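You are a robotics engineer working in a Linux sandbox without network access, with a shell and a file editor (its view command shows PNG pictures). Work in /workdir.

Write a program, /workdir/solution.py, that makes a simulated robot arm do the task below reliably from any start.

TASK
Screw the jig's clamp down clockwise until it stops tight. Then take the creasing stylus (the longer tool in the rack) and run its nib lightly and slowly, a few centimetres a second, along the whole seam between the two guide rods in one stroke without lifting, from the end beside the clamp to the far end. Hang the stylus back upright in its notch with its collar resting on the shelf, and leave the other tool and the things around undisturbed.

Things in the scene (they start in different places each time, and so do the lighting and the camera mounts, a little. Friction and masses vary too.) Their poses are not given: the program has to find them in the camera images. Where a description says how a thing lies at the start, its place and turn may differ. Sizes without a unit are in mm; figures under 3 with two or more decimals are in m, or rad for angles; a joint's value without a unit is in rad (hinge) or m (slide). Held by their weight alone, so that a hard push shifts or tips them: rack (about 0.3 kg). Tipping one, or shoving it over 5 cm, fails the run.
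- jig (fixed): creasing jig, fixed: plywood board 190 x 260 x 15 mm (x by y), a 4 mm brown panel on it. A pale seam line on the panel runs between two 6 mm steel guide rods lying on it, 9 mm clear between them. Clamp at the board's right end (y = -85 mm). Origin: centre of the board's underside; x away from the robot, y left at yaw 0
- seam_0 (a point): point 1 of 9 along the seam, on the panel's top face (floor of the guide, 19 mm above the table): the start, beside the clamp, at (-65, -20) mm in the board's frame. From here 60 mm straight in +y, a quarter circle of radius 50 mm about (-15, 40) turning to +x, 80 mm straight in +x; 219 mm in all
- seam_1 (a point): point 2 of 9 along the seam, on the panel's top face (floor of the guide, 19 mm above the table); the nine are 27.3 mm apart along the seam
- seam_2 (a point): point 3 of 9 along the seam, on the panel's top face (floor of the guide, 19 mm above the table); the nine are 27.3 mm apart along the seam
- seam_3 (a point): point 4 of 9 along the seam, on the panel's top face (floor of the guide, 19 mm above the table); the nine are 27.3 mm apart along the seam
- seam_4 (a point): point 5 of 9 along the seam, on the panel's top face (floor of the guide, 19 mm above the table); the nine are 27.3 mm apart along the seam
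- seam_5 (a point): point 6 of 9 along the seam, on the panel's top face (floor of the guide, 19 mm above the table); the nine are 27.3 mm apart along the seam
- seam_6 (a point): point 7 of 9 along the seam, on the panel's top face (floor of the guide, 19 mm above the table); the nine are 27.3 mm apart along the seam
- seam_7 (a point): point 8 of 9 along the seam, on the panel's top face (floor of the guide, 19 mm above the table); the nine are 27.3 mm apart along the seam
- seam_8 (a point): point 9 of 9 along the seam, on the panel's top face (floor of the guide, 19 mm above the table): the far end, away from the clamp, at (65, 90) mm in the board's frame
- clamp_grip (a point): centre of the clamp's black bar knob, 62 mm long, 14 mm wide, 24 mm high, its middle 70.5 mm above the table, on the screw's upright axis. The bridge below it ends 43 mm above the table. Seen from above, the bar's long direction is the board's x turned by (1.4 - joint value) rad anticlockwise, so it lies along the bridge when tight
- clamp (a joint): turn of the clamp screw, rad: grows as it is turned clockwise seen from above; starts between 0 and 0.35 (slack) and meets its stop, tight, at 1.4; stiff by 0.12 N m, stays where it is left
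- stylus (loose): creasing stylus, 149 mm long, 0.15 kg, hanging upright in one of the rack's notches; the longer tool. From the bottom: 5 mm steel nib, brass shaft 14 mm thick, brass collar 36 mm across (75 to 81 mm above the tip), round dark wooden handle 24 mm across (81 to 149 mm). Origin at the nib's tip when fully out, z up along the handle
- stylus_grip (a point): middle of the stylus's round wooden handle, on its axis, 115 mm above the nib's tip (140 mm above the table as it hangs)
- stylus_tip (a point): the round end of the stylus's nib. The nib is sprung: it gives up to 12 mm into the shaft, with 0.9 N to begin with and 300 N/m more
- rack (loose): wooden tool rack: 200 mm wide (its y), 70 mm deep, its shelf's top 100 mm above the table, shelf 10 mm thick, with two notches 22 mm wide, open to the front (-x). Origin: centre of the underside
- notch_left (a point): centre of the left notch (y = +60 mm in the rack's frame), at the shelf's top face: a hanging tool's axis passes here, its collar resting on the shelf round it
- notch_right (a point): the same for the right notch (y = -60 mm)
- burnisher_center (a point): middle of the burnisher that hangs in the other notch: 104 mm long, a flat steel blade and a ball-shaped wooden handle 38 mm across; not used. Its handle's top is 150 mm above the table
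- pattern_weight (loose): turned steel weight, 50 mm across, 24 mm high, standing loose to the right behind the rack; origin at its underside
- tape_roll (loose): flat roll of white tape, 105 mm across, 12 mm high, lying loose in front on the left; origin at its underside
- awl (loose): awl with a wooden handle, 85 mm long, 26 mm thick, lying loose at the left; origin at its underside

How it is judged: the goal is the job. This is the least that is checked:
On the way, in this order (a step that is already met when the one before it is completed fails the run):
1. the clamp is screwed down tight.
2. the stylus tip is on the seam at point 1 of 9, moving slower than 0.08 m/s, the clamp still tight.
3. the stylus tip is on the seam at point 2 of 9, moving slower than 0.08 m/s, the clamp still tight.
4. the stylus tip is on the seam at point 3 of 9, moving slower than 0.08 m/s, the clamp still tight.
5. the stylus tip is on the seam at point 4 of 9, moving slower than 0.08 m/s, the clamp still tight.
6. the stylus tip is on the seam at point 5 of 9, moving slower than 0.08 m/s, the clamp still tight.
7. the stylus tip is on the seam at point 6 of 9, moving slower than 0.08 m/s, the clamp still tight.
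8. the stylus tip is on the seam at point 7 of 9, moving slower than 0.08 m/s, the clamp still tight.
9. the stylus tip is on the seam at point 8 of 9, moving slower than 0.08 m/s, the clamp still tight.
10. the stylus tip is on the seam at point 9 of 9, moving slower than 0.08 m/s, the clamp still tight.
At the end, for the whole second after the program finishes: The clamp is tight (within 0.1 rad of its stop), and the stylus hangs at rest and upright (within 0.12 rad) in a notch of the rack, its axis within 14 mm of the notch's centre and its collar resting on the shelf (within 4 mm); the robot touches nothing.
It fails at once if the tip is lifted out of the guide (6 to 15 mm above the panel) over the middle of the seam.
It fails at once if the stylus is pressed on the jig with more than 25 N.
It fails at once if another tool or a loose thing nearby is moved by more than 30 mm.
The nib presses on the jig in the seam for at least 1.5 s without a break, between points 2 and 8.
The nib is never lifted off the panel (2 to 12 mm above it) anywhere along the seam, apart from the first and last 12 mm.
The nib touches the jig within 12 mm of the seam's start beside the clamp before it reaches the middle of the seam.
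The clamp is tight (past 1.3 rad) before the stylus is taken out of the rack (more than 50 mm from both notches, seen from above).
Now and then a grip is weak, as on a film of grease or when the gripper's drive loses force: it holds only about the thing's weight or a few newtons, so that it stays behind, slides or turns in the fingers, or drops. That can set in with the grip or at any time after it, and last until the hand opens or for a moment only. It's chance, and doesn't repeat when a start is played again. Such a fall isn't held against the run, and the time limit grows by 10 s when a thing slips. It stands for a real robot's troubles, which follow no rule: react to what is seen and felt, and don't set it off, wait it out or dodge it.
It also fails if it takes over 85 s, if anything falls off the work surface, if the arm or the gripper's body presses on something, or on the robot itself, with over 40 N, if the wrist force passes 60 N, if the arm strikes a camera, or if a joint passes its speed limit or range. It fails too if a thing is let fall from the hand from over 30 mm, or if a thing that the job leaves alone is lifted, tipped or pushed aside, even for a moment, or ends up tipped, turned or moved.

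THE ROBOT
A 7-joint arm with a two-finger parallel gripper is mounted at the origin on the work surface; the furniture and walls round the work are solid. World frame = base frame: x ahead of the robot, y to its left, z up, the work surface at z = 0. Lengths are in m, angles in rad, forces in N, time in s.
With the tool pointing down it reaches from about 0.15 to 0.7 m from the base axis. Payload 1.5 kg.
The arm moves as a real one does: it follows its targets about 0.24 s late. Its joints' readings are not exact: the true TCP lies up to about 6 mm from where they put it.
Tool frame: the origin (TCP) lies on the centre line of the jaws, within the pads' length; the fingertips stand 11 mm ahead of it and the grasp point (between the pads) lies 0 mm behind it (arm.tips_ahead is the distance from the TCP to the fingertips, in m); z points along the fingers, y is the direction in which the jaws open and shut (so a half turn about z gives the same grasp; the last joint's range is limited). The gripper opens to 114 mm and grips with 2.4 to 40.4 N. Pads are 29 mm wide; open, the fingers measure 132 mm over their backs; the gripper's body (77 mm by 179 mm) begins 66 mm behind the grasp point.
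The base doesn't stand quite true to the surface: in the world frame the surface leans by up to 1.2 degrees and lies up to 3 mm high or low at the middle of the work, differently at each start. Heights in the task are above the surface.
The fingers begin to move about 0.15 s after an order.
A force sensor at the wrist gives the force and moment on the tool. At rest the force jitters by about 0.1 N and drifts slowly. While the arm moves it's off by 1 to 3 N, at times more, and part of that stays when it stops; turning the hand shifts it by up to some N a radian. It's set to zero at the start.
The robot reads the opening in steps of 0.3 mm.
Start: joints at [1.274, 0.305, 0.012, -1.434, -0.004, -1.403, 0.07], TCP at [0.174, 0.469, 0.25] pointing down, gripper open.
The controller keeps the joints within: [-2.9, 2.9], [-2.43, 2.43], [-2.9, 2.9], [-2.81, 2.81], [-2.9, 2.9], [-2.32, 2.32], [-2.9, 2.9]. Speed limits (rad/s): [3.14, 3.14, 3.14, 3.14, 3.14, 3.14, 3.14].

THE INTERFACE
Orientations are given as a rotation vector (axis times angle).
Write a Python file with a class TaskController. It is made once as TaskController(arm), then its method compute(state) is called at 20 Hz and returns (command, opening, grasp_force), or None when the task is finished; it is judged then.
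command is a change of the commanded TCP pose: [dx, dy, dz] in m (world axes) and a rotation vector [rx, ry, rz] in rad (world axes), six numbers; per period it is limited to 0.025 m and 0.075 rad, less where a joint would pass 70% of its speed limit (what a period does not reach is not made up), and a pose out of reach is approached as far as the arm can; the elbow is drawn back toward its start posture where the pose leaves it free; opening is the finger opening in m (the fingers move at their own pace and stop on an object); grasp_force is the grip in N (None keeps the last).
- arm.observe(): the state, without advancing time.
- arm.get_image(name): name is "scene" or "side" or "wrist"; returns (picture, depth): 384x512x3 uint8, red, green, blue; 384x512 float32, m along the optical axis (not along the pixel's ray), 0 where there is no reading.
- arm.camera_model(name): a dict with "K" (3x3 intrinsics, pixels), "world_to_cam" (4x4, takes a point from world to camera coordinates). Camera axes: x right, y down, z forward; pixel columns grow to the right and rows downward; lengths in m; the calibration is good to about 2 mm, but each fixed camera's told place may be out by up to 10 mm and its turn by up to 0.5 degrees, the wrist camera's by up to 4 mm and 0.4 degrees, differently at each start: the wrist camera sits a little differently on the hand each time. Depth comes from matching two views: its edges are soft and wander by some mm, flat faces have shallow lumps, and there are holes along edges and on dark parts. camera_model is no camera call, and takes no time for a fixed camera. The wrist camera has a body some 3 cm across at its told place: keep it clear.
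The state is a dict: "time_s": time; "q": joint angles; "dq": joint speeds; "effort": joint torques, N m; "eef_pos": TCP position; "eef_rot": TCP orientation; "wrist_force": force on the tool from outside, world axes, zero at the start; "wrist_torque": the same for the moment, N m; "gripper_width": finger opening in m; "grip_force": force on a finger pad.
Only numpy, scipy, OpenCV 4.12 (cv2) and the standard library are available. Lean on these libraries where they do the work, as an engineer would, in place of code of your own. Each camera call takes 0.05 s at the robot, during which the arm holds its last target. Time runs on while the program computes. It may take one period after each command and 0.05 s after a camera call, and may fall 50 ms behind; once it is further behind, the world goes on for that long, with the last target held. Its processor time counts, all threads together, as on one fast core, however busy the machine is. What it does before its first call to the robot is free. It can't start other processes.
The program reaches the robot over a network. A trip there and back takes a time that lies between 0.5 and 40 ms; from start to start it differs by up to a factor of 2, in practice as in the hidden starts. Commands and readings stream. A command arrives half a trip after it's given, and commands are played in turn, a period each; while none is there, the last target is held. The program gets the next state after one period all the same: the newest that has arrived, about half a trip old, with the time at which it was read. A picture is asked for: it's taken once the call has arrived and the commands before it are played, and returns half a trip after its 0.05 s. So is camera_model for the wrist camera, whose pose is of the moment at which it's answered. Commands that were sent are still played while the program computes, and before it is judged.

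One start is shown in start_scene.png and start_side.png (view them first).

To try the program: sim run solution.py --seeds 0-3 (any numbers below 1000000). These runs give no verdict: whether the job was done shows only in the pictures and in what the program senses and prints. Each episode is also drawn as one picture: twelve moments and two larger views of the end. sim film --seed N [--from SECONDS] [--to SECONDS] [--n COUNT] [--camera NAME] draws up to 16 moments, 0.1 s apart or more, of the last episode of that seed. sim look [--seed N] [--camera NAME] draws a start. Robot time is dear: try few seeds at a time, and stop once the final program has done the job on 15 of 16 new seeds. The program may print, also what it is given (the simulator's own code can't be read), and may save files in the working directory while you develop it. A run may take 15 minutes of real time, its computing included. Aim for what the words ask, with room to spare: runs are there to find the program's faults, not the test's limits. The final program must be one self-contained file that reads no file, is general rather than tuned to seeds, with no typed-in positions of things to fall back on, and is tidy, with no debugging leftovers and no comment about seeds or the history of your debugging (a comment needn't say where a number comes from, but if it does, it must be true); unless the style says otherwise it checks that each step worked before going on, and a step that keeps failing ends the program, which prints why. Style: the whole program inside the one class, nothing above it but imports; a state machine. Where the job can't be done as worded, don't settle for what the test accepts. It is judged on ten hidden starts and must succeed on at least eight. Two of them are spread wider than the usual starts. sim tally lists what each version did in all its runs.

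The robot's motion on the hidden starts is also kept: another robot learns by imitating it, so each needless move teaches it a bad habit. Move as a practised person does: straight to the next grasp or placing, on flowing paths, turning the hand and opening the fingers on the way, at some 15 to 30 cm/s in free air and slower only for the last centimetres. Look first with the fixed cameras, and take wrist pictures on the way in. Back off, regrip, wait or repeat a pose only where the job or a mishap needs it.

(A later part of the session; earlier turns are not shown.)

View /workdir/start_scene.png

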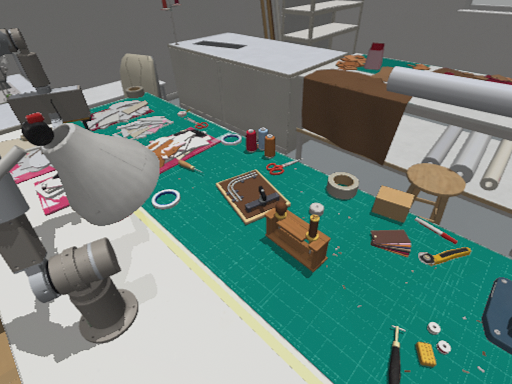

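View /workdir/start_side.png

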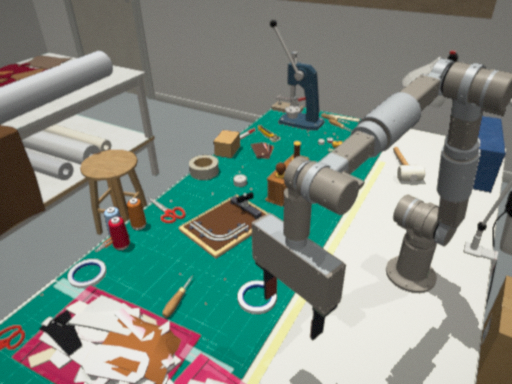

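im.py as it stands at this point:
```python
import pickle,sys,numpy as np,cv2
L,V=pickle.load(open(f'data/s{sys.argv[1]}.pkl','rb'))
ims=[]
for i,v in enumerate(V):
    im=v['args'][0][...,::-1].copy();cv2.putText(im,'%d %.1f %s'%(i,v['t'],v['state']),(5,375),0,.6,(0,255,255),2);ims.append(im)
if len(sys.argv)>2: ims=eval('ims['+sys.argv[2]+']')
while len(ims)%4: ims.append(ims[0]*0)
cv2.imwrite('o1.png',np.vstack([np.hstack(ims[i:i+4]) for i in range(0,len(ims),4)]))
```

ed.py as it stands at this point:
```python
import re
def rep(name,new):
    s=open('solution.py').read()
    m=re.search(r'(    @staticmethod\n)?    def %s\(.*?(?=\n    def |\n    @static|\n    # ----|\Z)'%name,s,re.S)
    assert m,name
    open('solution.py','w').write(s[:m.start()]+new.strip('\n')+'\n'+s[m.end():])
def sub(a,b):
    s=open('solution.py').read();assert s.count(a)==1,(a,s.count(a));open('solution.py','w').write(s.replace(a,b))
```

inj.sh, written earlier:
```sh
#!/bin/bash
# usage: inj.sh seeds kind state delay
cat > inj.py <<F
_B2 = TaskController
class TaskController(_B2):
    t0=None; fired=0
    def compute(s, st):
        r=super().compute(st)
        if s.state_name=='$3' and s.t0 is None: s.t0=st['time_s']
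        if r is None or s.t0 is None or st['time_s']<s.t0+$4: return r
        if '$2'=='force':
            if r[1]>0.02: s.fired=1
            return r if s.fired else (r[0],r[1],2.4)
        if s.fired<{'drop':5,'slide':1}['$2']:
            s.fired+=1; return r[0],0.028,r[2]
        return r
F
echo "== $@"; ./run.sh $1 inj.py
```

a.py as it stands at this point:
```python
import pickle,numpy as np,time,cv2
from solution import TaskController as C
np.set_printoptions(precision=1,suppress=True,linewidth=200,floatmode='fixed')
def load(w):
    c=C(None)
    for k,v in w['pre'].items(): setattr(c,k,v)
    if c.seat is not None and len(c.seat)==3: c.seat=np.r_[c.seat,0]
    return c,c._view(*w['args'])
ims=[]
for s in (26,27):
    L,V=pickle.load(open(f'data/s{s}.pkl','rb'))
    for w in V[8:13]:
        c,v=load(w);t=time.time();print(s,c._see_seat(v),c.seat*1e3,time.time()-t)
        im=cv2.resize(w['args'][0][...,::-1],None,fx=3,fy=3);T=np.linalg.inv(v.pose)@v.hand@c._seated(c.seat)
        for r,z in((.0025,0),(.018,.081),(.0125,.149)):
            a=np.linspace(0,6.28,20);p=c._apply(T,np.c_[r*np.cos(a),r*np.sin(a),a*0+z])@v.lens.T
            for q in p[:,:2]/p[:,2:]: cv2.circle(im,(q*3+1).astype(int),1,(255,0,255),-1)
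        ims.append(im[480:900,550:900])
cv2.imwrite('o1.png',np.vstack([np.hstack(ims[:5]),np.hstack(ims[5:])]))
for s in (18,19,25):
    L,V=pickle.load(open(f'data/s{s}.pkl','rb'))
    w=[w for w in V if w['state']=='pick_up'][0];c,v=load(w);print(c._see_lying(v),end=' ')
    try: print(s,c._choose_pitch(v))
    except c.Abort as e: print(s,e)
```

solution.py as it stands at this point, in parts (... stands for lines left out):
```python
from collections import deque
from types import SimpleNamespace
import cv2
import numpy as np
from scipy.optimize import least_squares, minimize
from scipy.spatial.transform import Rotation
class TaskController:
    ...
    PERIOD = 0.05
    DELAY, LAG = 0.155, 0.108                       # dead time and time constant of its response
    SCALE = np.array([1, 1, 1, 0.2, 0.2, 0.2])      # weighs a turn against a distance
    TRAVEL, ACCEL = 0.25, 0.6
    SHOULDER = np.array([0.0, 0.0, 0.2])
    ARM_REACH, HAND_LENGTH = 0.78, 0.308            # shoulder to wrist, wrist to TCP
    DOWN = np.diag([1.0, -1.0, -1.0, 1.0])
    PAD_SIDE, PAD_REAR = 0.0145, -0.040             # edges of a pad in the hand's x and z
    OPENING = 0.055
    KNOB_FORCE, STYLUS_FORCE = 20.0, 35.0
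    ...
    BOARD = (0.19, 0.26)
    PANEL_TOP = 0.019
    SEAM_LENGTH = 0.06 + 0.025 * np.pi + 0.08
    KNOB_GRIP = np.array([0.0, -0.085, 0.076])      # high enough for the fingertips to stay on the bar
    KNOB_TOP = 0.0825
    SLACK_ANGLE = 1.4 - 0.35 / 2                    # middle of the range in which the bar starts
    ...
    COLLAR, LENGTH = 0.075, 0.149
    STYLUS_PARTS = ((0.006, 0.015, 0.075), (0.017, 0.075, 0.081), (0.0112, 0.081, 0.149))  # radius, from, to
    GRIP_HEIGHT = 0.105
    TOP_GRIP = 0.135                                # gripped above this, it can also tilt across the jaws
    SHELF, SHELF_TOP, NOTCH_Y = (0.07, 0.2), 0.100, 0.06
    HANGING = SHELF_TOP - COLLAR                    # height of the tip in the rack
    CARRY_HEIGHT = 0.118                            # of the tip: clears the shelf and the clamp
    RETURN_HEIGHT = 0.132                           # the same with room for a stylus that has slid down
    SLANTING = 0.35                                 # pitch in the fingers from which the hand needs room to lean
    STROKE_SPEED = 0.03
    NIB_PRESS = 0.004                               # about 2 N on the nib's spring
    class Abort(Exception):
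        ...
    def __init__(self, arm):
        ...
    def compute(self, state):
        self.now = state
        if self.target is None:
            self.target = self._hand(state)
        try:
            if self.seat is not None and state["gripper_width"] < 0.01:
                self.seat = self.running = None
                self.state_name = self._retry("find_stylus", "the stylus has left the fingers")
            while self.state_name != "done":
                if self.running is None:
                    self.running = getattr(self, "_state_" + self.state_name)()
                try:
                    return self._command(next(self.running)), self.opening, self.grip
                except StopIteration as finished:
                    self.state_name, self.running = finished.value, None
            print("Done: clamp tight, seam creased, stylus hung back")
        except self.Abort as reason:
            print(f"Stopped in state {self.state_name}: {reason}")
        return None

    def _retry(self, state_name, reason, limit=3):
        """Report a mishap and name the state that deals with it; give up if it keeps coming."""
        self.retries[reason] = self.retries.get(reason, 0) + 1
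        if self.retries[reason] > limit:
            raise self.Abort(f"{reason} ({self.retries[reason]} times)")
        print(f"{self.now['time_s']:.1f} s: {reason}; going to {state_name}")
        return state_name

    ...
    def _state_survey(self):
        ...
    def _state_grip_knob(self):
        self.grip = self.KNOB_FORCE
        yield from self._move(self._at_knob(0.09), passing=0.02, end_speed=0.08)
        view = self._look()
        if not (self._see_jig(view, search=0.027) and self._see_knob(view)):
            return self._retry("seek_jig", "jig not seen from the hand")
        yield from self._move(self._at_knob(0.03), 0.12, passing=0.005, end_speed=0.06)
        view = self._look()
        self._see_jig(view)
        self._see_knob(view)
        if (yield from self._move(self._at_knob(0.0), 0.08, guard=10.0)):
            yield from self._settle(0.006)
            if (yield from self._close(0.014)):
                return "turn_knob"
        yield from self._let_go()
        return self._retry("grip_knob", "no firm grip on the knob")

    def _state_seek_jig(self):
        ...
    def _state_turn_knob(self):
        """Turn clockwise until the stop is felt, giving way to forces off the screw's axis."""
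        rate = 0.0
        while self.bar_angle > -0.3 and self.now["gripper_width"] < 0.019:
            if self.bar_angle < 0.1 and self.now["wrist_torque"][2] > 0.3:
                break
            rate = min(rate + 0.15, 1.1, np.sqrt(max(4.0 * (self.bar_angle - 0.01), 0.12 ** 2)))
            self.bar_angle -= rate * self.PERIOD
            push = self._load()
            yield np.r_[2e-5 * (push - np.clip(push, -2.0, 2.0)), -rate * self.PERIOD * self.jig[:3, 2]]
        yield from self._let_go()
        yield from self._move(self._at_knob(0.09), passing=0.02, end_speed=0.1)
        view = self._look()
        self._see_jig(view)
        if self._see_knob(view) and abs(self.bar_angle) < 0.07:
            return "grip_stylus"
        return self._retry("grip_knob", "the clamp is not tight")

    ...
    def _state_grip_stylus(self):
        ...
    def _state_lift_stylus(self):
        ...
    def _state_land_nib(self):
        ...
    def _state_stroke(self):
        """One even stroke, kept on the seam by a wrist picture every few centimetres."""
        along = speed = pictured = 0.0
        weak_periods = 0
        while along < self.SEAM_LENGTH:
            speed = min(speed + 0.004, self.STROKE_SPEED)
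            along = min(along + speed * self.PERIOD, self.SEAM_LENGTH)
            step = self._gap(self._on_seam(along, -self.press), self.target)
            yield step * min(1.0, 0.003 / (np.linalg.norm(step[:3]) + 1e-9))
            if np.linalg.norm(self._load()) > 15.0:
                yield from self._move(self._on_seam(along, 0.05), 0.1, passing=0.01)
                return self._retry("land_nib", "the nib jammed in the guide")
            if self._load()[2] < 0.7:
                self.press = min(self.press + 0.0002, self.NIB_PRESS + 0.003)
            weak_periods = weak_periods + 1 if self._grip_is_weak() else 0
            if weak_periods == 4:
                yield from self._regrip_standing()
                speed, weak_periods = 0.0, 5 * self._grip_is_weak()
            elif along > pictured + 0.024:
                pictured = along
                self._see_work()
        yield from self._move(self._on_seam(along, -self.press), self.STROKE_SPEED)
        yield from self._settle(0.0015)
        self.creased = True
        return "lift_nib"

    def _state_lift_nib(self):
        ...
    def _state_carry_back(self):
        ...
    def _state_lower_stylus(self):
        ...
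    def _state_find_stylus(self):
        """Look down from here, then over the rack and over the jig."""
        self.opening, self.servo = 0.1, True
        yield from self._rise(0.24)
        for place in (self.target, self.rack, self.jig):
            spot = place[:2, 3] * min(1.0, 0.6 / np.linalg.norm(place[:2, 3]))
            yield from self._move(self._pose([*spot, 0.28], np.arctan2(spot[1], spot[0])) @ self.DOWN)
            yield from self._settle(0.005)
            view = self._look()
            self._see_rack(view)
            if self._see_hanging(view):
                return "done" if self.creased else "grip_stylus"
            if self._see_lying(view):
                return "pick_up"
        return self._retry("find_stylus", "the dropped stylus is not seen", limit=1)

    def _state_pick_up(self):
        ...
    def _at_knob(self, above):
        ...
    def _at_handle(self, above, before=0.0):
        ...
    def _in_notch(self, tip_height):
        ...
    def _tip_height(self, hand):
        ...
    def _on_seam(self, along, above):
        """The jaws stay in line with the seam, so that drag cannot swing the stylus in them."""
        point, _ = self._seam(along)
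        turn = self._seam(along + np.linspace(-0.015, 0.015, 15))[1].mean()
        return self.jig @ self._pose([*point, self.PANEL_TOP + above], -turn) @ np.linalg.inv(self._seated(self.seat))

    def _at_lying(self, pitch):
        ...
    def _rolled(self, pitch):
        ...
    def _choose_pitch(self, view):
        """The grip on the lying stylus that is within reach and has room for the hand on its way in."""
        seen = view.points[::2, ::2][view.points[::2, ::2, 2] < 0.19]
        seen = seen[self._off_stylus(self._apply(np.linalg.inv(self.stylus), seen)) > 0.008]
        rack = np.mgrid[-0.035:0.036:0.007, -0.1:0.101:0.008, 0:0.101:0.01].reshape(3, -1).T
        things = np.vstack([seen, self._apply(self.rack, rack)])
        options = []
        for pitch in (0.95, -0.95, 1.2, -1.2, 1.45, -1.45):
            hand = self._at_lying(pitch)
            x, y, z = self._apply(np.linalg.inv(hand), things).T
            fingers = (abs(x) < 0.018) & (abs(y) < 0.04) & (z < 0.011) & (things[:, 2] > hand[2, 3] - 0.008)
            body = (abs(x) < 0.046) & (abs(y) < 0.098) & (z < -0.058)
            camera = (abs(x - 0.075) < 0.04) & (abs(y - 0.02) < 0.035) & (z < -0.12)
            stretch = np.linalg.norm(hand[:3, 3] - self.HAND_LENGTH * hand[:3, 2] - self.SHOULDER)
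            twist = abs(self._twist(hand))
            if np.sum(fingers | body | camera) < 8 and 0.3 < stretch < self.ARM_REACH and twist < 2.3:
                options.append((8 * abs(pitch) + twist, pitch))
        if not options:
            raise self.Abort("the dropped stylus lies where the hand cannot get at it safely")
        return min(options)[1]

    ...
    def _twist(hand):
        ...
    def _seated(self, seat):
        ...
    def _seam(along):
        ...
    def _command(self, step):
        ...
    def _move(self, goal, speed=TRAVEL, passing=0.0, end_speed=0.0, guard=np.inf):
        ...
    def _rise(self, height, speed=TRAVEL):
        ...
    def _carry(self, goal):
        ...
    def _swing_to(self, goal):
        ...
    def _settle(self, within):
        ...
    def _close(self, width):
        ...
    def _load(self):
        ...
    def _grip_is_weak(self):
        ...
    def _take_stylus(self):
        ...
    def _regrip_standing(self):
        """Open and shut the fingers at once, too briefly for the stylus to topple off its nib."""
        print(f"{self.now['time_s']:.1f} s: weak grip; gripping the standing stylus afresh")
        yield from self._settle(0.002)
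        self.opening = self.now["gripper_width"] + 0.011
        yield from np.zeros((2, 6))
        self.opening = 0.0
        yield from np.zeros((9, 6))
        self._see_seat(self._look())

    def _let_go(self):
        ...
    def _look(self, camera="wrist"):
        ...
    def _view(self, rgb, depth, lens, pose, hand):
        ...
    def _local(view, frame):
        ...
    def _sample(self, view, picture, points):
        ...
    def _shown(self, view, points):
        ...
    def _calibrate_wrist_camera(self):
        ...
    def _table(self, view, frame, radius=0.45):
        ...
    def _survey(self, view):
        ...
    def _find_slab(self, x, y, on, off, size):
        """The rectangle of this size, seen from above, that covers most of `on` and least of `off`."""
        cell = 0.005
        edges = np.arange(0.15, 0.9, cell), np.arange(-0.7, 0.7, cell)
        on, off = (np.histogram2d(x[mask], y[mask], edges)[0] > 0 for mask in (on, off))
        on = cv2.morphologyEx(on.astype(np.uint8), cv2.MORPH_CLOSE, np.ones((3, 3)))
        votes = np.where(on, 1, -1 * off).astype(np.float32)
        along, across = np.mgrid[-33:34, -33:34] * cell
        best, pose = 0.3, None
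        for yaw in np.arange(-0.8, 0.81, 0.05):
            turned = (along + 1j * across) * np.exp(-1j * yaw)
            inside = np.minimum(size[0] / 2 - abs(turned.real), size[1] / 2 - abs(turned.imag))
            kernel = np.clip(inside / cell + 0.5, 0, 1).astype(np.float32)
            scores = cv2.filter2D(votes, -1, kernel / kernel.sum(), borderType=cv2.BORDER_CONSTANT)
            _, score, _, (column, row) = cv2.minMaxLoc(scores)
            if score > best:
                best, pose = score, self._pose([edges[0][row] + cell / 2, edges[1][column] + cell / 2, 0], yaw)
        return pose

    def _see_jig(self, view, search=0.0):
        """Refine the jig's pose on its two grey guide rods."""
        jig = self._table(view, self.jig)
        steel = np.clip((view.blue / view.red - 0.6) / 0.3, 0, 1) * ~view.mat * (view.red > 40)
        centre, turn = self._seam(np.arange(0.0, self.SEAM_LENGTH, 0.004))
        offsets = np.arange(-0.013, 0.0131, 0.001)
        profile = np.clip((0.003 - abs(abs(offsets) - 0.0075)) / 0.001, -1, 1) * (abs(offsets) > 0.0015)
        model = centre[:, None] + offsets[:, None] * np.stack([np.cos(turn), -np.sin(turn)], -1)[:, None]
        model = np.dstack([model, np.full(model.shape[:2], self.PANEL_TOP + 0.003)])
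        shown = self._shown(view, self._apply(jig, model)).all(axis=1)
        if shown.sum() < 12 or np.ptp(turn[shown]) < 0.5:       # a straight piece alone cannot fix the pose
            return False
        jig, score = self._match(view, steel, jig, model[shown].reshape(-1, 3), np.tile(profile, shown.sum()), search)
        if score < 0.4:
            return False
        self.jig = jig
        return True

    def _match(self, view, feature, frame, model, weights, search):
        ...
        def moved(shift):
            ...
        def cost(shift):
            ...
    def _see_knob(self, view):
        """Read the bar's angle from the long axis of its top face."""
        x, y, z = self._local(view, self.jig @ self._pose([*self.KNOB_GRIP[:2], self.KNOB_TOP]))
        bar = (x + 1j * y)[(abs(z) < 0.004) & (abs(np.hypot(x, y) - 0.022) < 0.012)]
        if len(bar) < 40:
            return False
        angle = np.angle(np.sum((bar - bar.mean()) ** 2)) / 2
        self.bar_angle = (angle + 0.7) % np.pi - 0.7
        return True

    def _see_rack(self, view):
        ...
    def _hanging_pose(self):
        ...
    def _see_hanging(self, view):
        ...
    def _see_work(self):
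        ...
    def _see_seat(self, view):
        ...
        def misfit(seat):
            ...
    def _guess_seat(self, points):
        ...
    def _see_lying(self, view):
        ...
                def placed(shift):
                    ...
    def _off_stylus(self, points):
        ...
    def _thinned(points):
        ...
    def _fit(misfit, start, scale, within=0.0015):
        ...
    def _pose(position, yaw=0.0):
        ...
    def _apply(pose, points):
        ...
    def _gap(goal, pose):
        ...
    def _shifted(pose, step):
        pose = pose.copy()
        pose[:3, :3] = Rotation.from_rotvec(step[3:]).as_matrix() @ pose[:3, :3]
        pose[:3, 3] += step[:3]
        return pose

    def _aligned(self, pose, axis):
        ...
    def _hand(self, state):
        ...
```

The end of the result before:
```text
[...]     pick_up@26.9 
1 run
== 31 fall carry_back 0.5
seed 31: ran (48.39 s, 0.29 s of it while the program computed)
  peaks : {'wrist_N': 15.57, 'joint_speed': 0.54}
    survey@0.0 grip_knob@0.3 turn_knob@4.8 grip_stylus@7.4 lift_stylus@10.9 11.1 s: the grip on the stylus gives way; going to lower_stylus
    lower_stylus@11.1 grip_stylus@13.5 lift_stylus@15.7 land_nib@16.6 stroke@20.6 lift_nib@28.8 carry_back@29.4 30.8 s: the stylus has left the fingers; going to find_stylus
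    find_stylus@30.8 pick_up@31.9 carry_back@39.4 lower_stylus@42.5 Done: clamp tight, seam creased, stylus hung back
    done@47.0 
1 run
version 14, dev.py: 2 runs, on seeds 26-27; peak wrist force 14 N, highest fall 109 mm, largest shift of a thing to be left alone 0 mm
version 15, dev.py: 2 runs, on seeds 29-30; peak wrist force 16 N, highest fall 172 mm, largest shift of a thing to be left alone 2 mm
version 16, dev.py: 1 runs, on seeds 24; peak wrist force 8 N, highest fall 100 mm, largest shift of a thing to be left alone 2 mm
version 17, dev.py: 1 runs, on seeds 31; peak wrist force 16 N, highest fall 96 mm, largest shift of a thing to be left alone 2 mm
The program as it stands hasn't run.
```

```bash
cd /workdir; python im.py 29 -4:; cp o1.png o2.png; python im.py 30 2:4;cp o1.png o3.png; python im.py 30 -7:; python - <<'E'
import cv2,numpy as np
cv2.imwrite('o1.png',np.vstack([cv2.imread(f) for f in('o2.png','o3.png','o1.png')]))
E
sed 's/^        if score < 0.4:/        print("score",round(score,2),shown.sum(),jig[:3,3],np.arctan2(jig[1,0],jig[0,0]))\n&/' solution.py > t.py
cat > a.py <<'E'
import pickle,numpy as np,time,cv2
from t import TaskController as C
np.set_printoptions(precision=4,suppress=True,linewidth=200)
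def load(w):
    c=C(None)
    for k,v in w['pre'].items(): setattr(c,k,v)
    return c,c._view(*w['args'])
L,V=pickle.load(open('data/s30.pkl','rb'))
for w in V[2:5]:
    c,v=load(w);print(c.jig[:3,3],np.arctan2(c.jig[1,0],c.jig[0,0]));print(c._see_jig(v,.027),c._see_knob(v))
L,V=pickle.load(open('data/s29.pkl','rb'));c,v=load(V[-1]);print(c.stylus,c.rack,c.jig)
E
python a.py
```

View /workdir/o1.png

```text
[ 0.5074 -0.0324 -0.0095] 0.05009819840113591
score 0.52 55 [ 0.4972 -0.0428 -0.0014] 0.049652672074272756
True False
[ 0.4972 -0.0428 -0.0014] 0.049652672074272756
score 0.63 55 [ 0.4958 -0.0404 -0.0017] 0.0481346014578822
True True
[ 0.4958 -0.0404 -0.0017] 0.04813460145788283
score 0.64 55 [ 0.4962 -0.0407 -0.0017] 0.04656995169207241
True True
[[ 0.9944  0.072  -0.0774  0.2795]
 [ 0.0841 -0.0953  0.9919 -0.1892]
 [ 0.064  -0.9928 -0.1008  0.0281]
 [ 0.      0.      0.      1.    ]] [[ 0.9887  0.1498  0.0008  0.4187]
 [-0.1498  0.9885  0.0216 -0.3255]
 [ 0.0024 -0.0214  0.9998  0.0069]
 [ 0.      0.      0.      1.    ]] [[ 0.9621  0.2729 -0.0005  0.5558]
 [-0.2728  0.9618  0.0214  0.0002]
 [ 0.0063 -0.0204  0.9998  0.0004]
 [ 0.      0.      0.      1.    ]]
```

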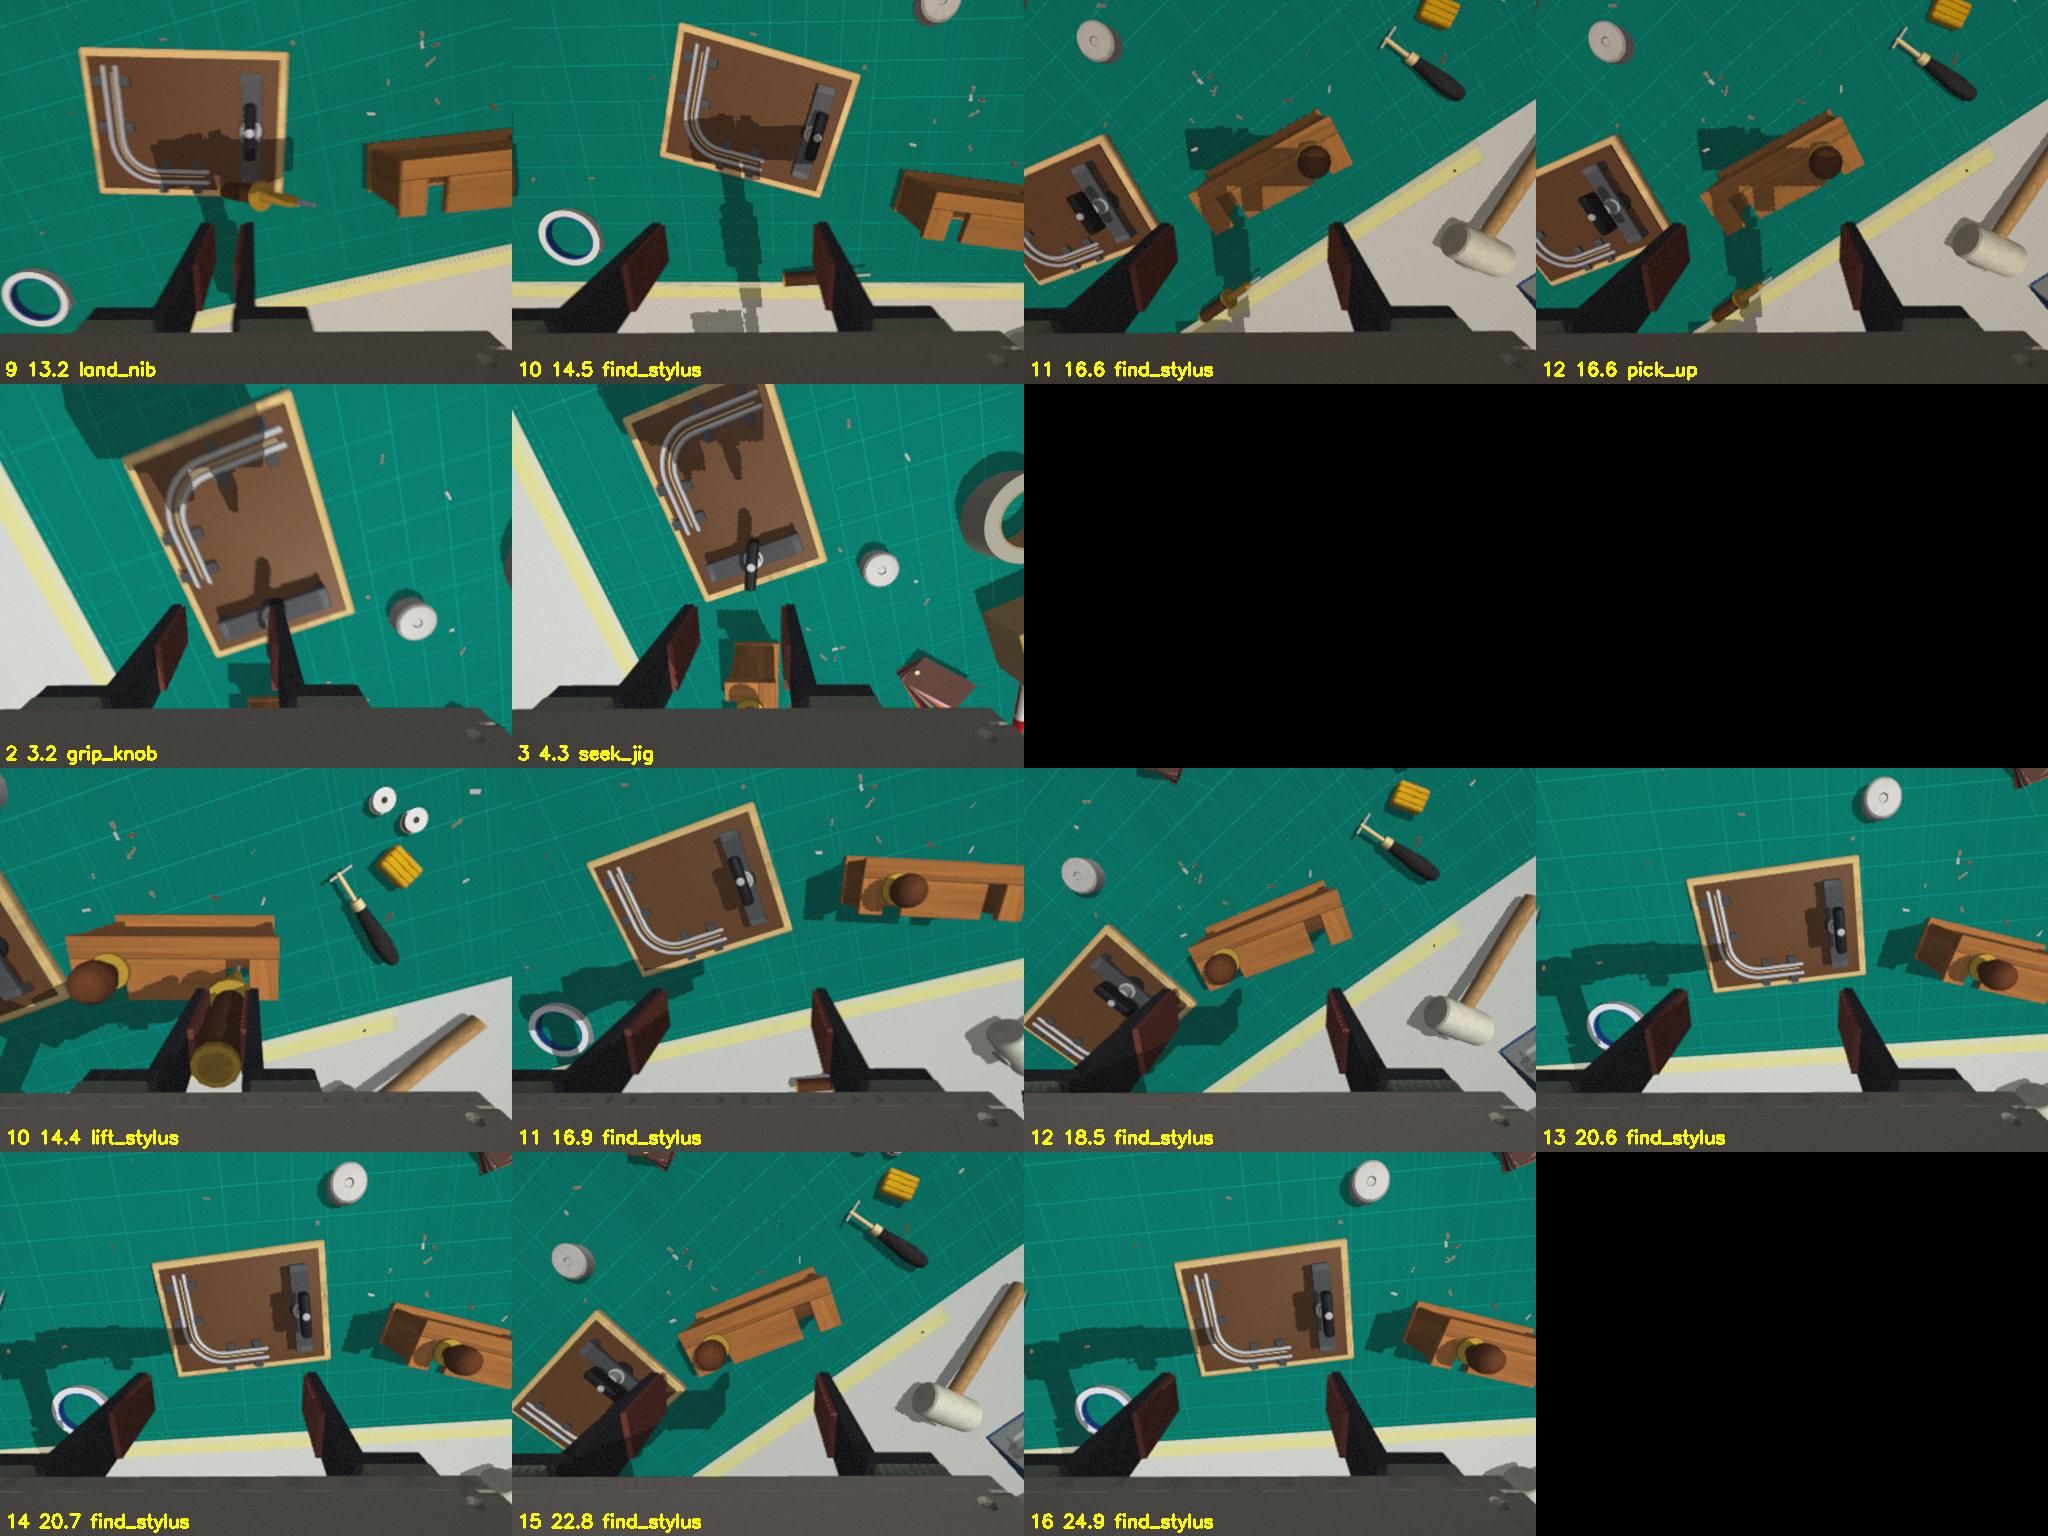

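```bash
cd /workdir; cat > e.py <<'E'
from ed import *
sub('''        if not (self._see_jig(view, search=0.027) and self._see_knob(view)):
            return self._retry("seek_jig", "jig not seen from the hand")
''','''        if not self._see_jig(view, search=0.027):
            return self._retry("seek_jig", "jig not seen from the hand")
        knob_seen = self._see_knob(view)
''')
sub('''        self._see_jig(view)
        self._see_knob(view)
''','''        self._see_jig(view)
        if not (self._see_knob(view) or knob_seen):
            return self._retry("seek_jig", "knob not seen")
''')
sub('if score < 0.4:','if score < 0.35:')
sub('''        self.bar_angle = (angle + 0.7)''','''        if np.ptp((bar * np.exp(-1j * angle)).real) < 0.045:        # mostly hidden by a finger
            return False
        self.bar_angle = (angle + 0.7)''')
sub('0.3 < stretch','0.26 < stretch')
sub('''        """Look down from here, then over the rack and over the jig."""''','''        """Look down from here, then from nearer the base, from over the rack and from over the jig."""''')
sub('''        for place in (self.target, self.rack, self.jig):
            spot = place[:2, 3] * min(1.0, 0.6 / np.linalg.norm(place[:2, 3]))
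''','''        here, rack, jig = (pose[:2, 3] for pose in (self.target, self.rack, self.jig))
        for spot, furthest in ((here, 0.6), (rack + jig, 0.3), (rack, 0.6), (jig, 0.6)):
            spot = spot * min(1.0, furthest / np.linalg.norm(spot))
''')
sub('''0.015, 15))[1].mean()
''','''0.015, 15))[1].mean()
        turn = min(turn, self.MAX_TWIST + self._twist(self.jig @ self.DOWN))
''')
sub('and twist < 2.3:','and twist < self.MAX_TWIST:')
sub('''    DOWN = np''','''    MAX_TWIST = 2.35                                # of the hand, well within the last joint's range
    DOWN = np''')
sub('''        weak_periods = 0
''','''        weak_periods, loads, started = 0, [], self.now["time_s"]
''')
sub('''            if self._load()[2] < 0.7:
''','''            loads.append(self._load()[2])
            if loads[-1] < 0.7:
''')
sub('''        self.creased = True
''','''        self._say(f"seam creased in {self.now['time_s'] - started:.1f} s "
                  f"with {min(loads):.1f} to {max(loads):.1f} N on the nib")
        self.creased = True
''')
sub('''abs(self.bar_angle) < 0.07:
''','''abs(self.bar_angle) < 0.07:
            self._say(f"clamp tight, its bar {abs(self.bar_angle):.2f} rad off the bridge")
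''')
sub('''print(f"{self.now['time_s']:.1f} s: {reason}; going to {state_name}")
        return state_name
''','''self._say(f"{reason}; going to {state_name}")
        return state_name

    def _say(self, message):
        print(f"{self.now['time_s']:.1f} s: {message}")
''')
sub('''print(f"{self.now['time_s']:.1f} s: weak grip; gripping the standing stylus afresh")''','''self._say("weak grip; gripping the standing stylus afresh")''')
sub('''print("Done: clamp tight, seam creased, stylus hung back")''','''self._say("done, the stylus hangs in its notch")''')
sub('''print(f"Stopped in state {self.state_name}: {reason}")''','''self._say(f"stopped in state {self.state_name}: {reason}")''')
E
python e.py
cat > a.py <<'E'
import pickle,numpy as np,cv2,glob
from solution import TaskController as C
np.set_printoptions(precision=2,suppress=True,linewidth=200)
src=open('solution.py').read().replace("yaw)\n        return pose\n","yaw)\n        self.b=best; return pose\n").replace('best, pose = 0.3','best, pose = 0.0');ns={};exec(src,ns);C=ns['TaskController']
for s in range(32):
    try: L,V=pickle.load(open(f'data/s{s}.pkl','rb'))
    except: continue
    c=C(None);v=c._view(*V[0]['args']);t=c._table(v,np.eye(4),.85);x,y,z=c._local(v,t);o=[]
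    for on,size in ((v.warm&(z>.006)&(z<.035),c.BOARD),(v.warm&(abs(z-.1)<.012),c.SHELF)):
        p=c._find_slab(x,y,on,v.mat,size);b=c.b;c._find_slab(x,y,on&(np.hypot(x-p[0,3],y-p[1,3])>.17),v.mat,size);o+=[b,c.b]
    c._survey(v);x,y,z=c._local(v,c.rack);m=(abs(x)<.05)&(abs(y)<.1)&(z>.158)&(z<.19)
    ks=[]
    for w in V[2:]:
        if w['state'] in('grip_knob','turn_knob'):
            c.jig=w['pre']['jig'];vv=c._view(*w['args']);ks.append((int(c._see_jig(vv,.027 if w is V[2] else 0)),int(c._see_knob(vv)),round(float(c.bar_angle),2)))
    print(s,np.array(o),(y[m]*c.notch_y>0).sum(),(y[m]*c.notch_y<0).sum(),ks[:4])
o=np.full((700,1700,3),255,'u1')
for k,s in enumerate((21,14)):
    L,V=pickle.load(open(f'data/s{s}.pkl','rb'));t=np.array([l['st']['time_s'] for l in L]);p=np.array([l['st']['eef_pos'] for l in L]);v=np.linalg.norm(np.diff(p,axis=0),axis=1)/np.diff(t)
    for w in V: cv2.line(o,(int(w['t']*50),k*350),(int(w['t']*50),k*350+340),(200,200,255))
    cv2.polylines(o,[np.c_[t[1:]*50,k*350+340-v*1000].astype('i4')],False,0)
cv2.imwrite('o1.png',o)
E
python a.py; ./inj.sh 29-30 fall land_nib 0.6
```

View /workdir/o1.png

```text
0 [0.79 0.05 0.67 0.03] 48 0 [(1, 1, 1.23), (1, 1, 1.23), (1, 1, -0.01)]
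1 [0.73 0.1  0.64 0.02] 50 0 [(1, 1, 1.28), (1, 1, 1.22), (1, 1, -0.01)]
2 [0.8  0.05 0.6  0.02] 43 0 [(1, 1, 1.13), (1, 1, 1.16), (1, 1, -0.03)]
3 [0.82 0.06 0.71 0.  ] 70 0 [(1, 0, 1.22), (1, 1, 1.19), (1, 1, 0.02)]
4 [0.78 0.1  0.66 0.02] 27 0 [(1, 1, 1.06), (1, 1, 1.06), (1, 1, 1.08), (1, 1, 1.07)]
5 [0.8  0.04 0.68 0.  ] 86 0 [(1, 1, 1.25), (1, 1, 1.23), (1, 1, -0.0)]
6 [0.79 0.08 0.65 0.  ] 51 0 [(1, 1, 1.33), (1, 1, 1.34), (1, 1, 0.0)]
7 [0.79 0.03 0.68 0.02] 54 0 [(1, 1, 1.18), (1, 1, 1.14), (1, 1, -0.01)]
8 [0.8  0.03 0.65 0.02] 68 0 [(1, 0, 1.22), (1, 1, 1.19), (1, 1, 0.0)]
9 [0.74 0.03 0.65 0.02] 55 0 [(1, 1, 1.38), (1, 1, 1.28), (1, 1, -0.0)]
10 [0.83 0.17 0.6  0.02] 39 0 [(1, 1, 1.2), (1, 1, 1.15), (1, 1, 0.01)]
11 [0.8  0.03 0.64 0.01] 45 0 [(1, 1, 1.2), (1, 1, 1.24), (1, 1, 0.0)]
12 [0.78 0.09 0.71 0.  ] 65 0 [(1, 1, 1.09), (1, 1, 1.07), (1, 1, 0.01)]
13 [0.81 0.06 0.61 0.02] 49 0 [(1, 1, 1.2), (1, 1, 1.15), (1, 1, -0.0)]
14 [0.74 0.07 0.64 0.02] 26 0 [(1, 1, 1.24), (1, 1, 1.16), (1, 1, -0.0)]
15 [0.81 0.02 0.71 0.02] 71 0 [(1, 1, 1.31), (1, 1, 1.32), (1, 1, -0.0)]
16 [0.82 0.06 0.69 0.01] 29 0 [(1, 1, 1.35), (1, 1, 1.32), (1, 1, -0.01)]
17 [0.86 0.08 0.67 0.01] 57 0 [(1, 1, 1.35), (1, 1, 1.33), (1, 1, -0.01)]
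18 [0.75 0.08 0.65 0.01] 31 0 [(1, 1, 1.18), (1, 1, 1.15), (1, 1, -0.01)]
19 [0.79 0.06 0.66 0.01] 38 0 [(1, 1, 1.25), (1, 1, 1.23), (1, 1, -0.0)]
20 [0.73 0.03 0.68 0.02] 53 0 [(1, 1, 1.38), (1, 1, 1.4), (1, 1, 0.0)]
21 [0.82 0.05 0.65 0.03] 42 0 [(1, 1, 1.34), (1, 1, 1.33), (1, 1, -0.01)]
22 [0.74 0.03 0.68 0.  ] 42 0 [(1, 1, 1.41), (1, 1, 1.36), (1, 1, -0.01)]
23 [0.82 0.07 0.6  0.01] 33 0 [(1, 1, 1.15), (1, 1, 1.17), (1, 1, 0.82), (1, 1, 0.82)]
24 [0.76 0.05 0.62 0.01] 38 0 [(1, 0, 1.22), (1, 1, 1.09), (1, 1, -0.02)]
25 [0.81 0.05 0.68 0.02] 61 0 [(1, 1, 1.13), (1, 1, 1.11), (1, 1, -0.01)]
26 [0.81 0.02 0.65 0.  ] 44 0 [(1, 1, 0.99), (1, 1, 1.09), (1, 1, -0.0)]
27 [0.84 0.07 0.71 0.  ] 44 0 [(1, 1, 1.36), (1, 1, 1.32), (1, 1, 0.02)]
28 [0.77 0.05 0.62 0.01] 23 0 [(1, 1, 1.14), (1, 1, 1.07), (1, 1, -0.02)]
29 [0.83 0.11 0.66 0.  ] 56 0 [(1, 1, 1.2), (1, 1, 1.18), (1, 1, 0.04)]
30 [0.88 0.04 0.69 0.  ] 65 0 [(1, 0, 1.22), (1, 1, 1.16), (1, 1, 1.14), (1, 1, -0.03)]
31 [0.77 0.17 0.65 0.01] 31 0 [(1, 1, 1.05), (1, 1, 1.07), (1, 1, -0.02)]
== 29-30 fall land_nib 0.6
seed 29: ran (55.6 s, 0.37 s of it while the program computed)
  peaks : {'wrist_N': 16.23, 'joint_speed': 0.7}
    survey@0.0 grip_knob@0.3 turn_knob@5.1 7.8 s: clamp tight, its bar 0.01 rad off the bridge
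    grip_stylus@7.8 lift_stylus@11.0 land_nib@11.9 13.3 s: the stylus has left the fingers; going to find_stylus
    find_stylus@13.3 pick_up@14.4 carry_back@22.1 lower_stylus@25.6 grip_stylus@30.0 lift_stylus@34.2 land_nib@35.1 stroke@38.9 47.0 s: seam creased in 8.1 s with 1.4 to 2.8 N on the nib
    lift_nib@47.0 carry_back@47.7 lower_stylus@50.0 54.2 s: done, the stylus hangs in its notch
    done@54.2 
seed 30: ran (16.27 s, 0.32 s of it while the program computed)
  peaks : {'wrist_N': 19.08, 'joint_speed': 0.32}
    survey@0.0 grip_knob@0.3 turn_knob@5.2 7.9 s: clamp tight, its bar 0.05 rad off the bridge
    grip_stylus@7.9 lift_stylus@11.4 land_nib@12.3 13.7 s: the stylus has left the fingers; going to find_stylus
    find_stylus@13.7 14.9 s: stopped in state pick_up: the dropped stylus lies where the hand cannot get at it safely
    pick_up@14.8 
2 run
```

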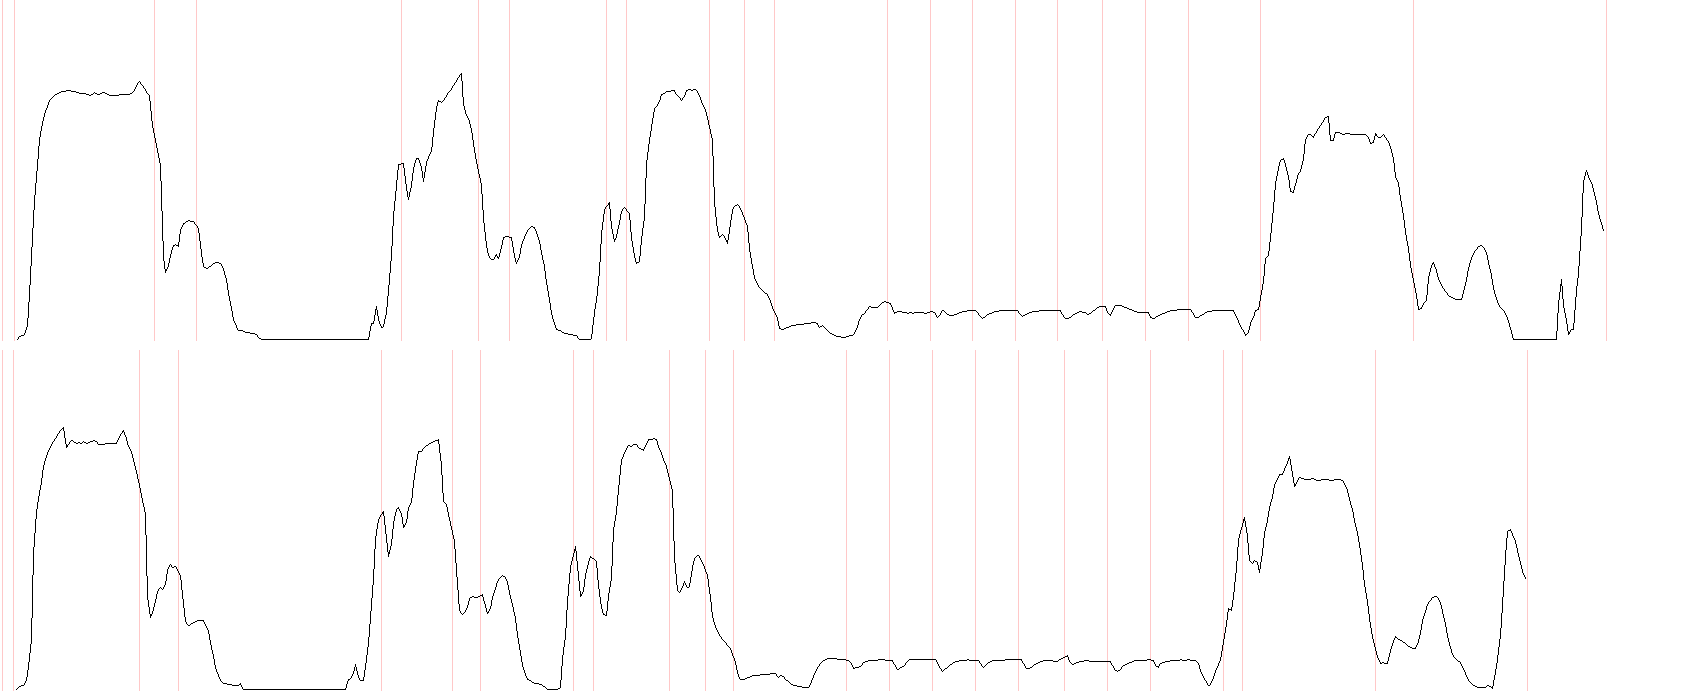

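```bash
cd /workdir; cat > a.py <<'E'
import pickle,numpy as np,cv2
from solution import TaskController as C
np.set_printoptions(precision=3,suppress=True,linewidth=200)
ims=[]
for s in (2,11,21,22,27,28,29,30,31):
    L,V=pickle.load(open(f'data/s{s}.pkl','rb'));c=C(None);o=[]
    T=[l for l in L if l['state']=='turn_knob'];l=max(T,key=lambda l:l['st']['wrist_torque'][2]);h=np.linalg.solve(l['jig'],c._hand(l['st']))
    for w in V[4:]:
        if w['state'] in('turn_knob','land_nib','stroke'):
            c.jig=w['pre']['jig'];v=c._view(*w['args'])
            if c._see_jig(v) and c._see_knob(v):o.append(c.bar_angle)
            if w['state']=='turn_knob':
                g=np.mgrid[-.045:.045:.0003,-.025:.025:.0003];P=c._apply(c.jig,np.dstack([g[0],g[1]-.085,g[0]*0+.0825]))
                im=np.dstack([c._sample(v,a,P) for a in(v.blue,v.green,v.red)])*2;z=c._sample(v,c._local(v,c.jig)[2],P);im[abs(z-.0825)<.004,2]+=90;im[:,83]=255;ims.append(np.clip(im,0,255).astype('u1'))
    print(s,'Tz %.2f hand %.3f'%(l['st']['wrist_torque'][2],np.arctan2(h[1,0],h[0,0])),np.array(o[:7]))
cv2.imwrite('o1.png',np.hstack(ims))
E
python a.py; python im.py 30 -3:; cp o1.png o2.png; python a.py >/dev/null
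```

View /workdir/o1.png

View /workdir/o2.png

```text
2 Tz 0.60 hand -0.015 [-0.026  0.01  -0.012 -0.008 -0.005  0.003  0.017]
11 Tz 0.36 hand -0.045 [ 0.    -0.002  0.011  0.004  0.008 -0.009  0.017]
21 Tz 0.59 hand -0.018 [-0.005 -0.01   0.01  -0.013  0.01   0.006 -0.006]
22 Tz 0.65 hand -0.021 [-0.007  0.002  0.012 -0.014  0.013  0.004 -0.007]
27 Tz 0.67 hand -0.014 [ 0.023 -0.013  0.007  0.002  0.001 -0.008 -0.004]
28 Tz 0.57 hand -0.027 [-0.023  0.005  0.009  0.007 -0.009  0.004 -0.   ]
29 Tz 0.62 hand -0.011 [ 0.011  0.024  0.001 -0.003  0.012 -0.002  0.007]
30 Tz 0.54 hand -0.011 [-0.054]
31 Tz 0.72 hand -0.013 [-0.018 -0.007  0.007 -0.002 -0.01  -0.008 -0.024]
```

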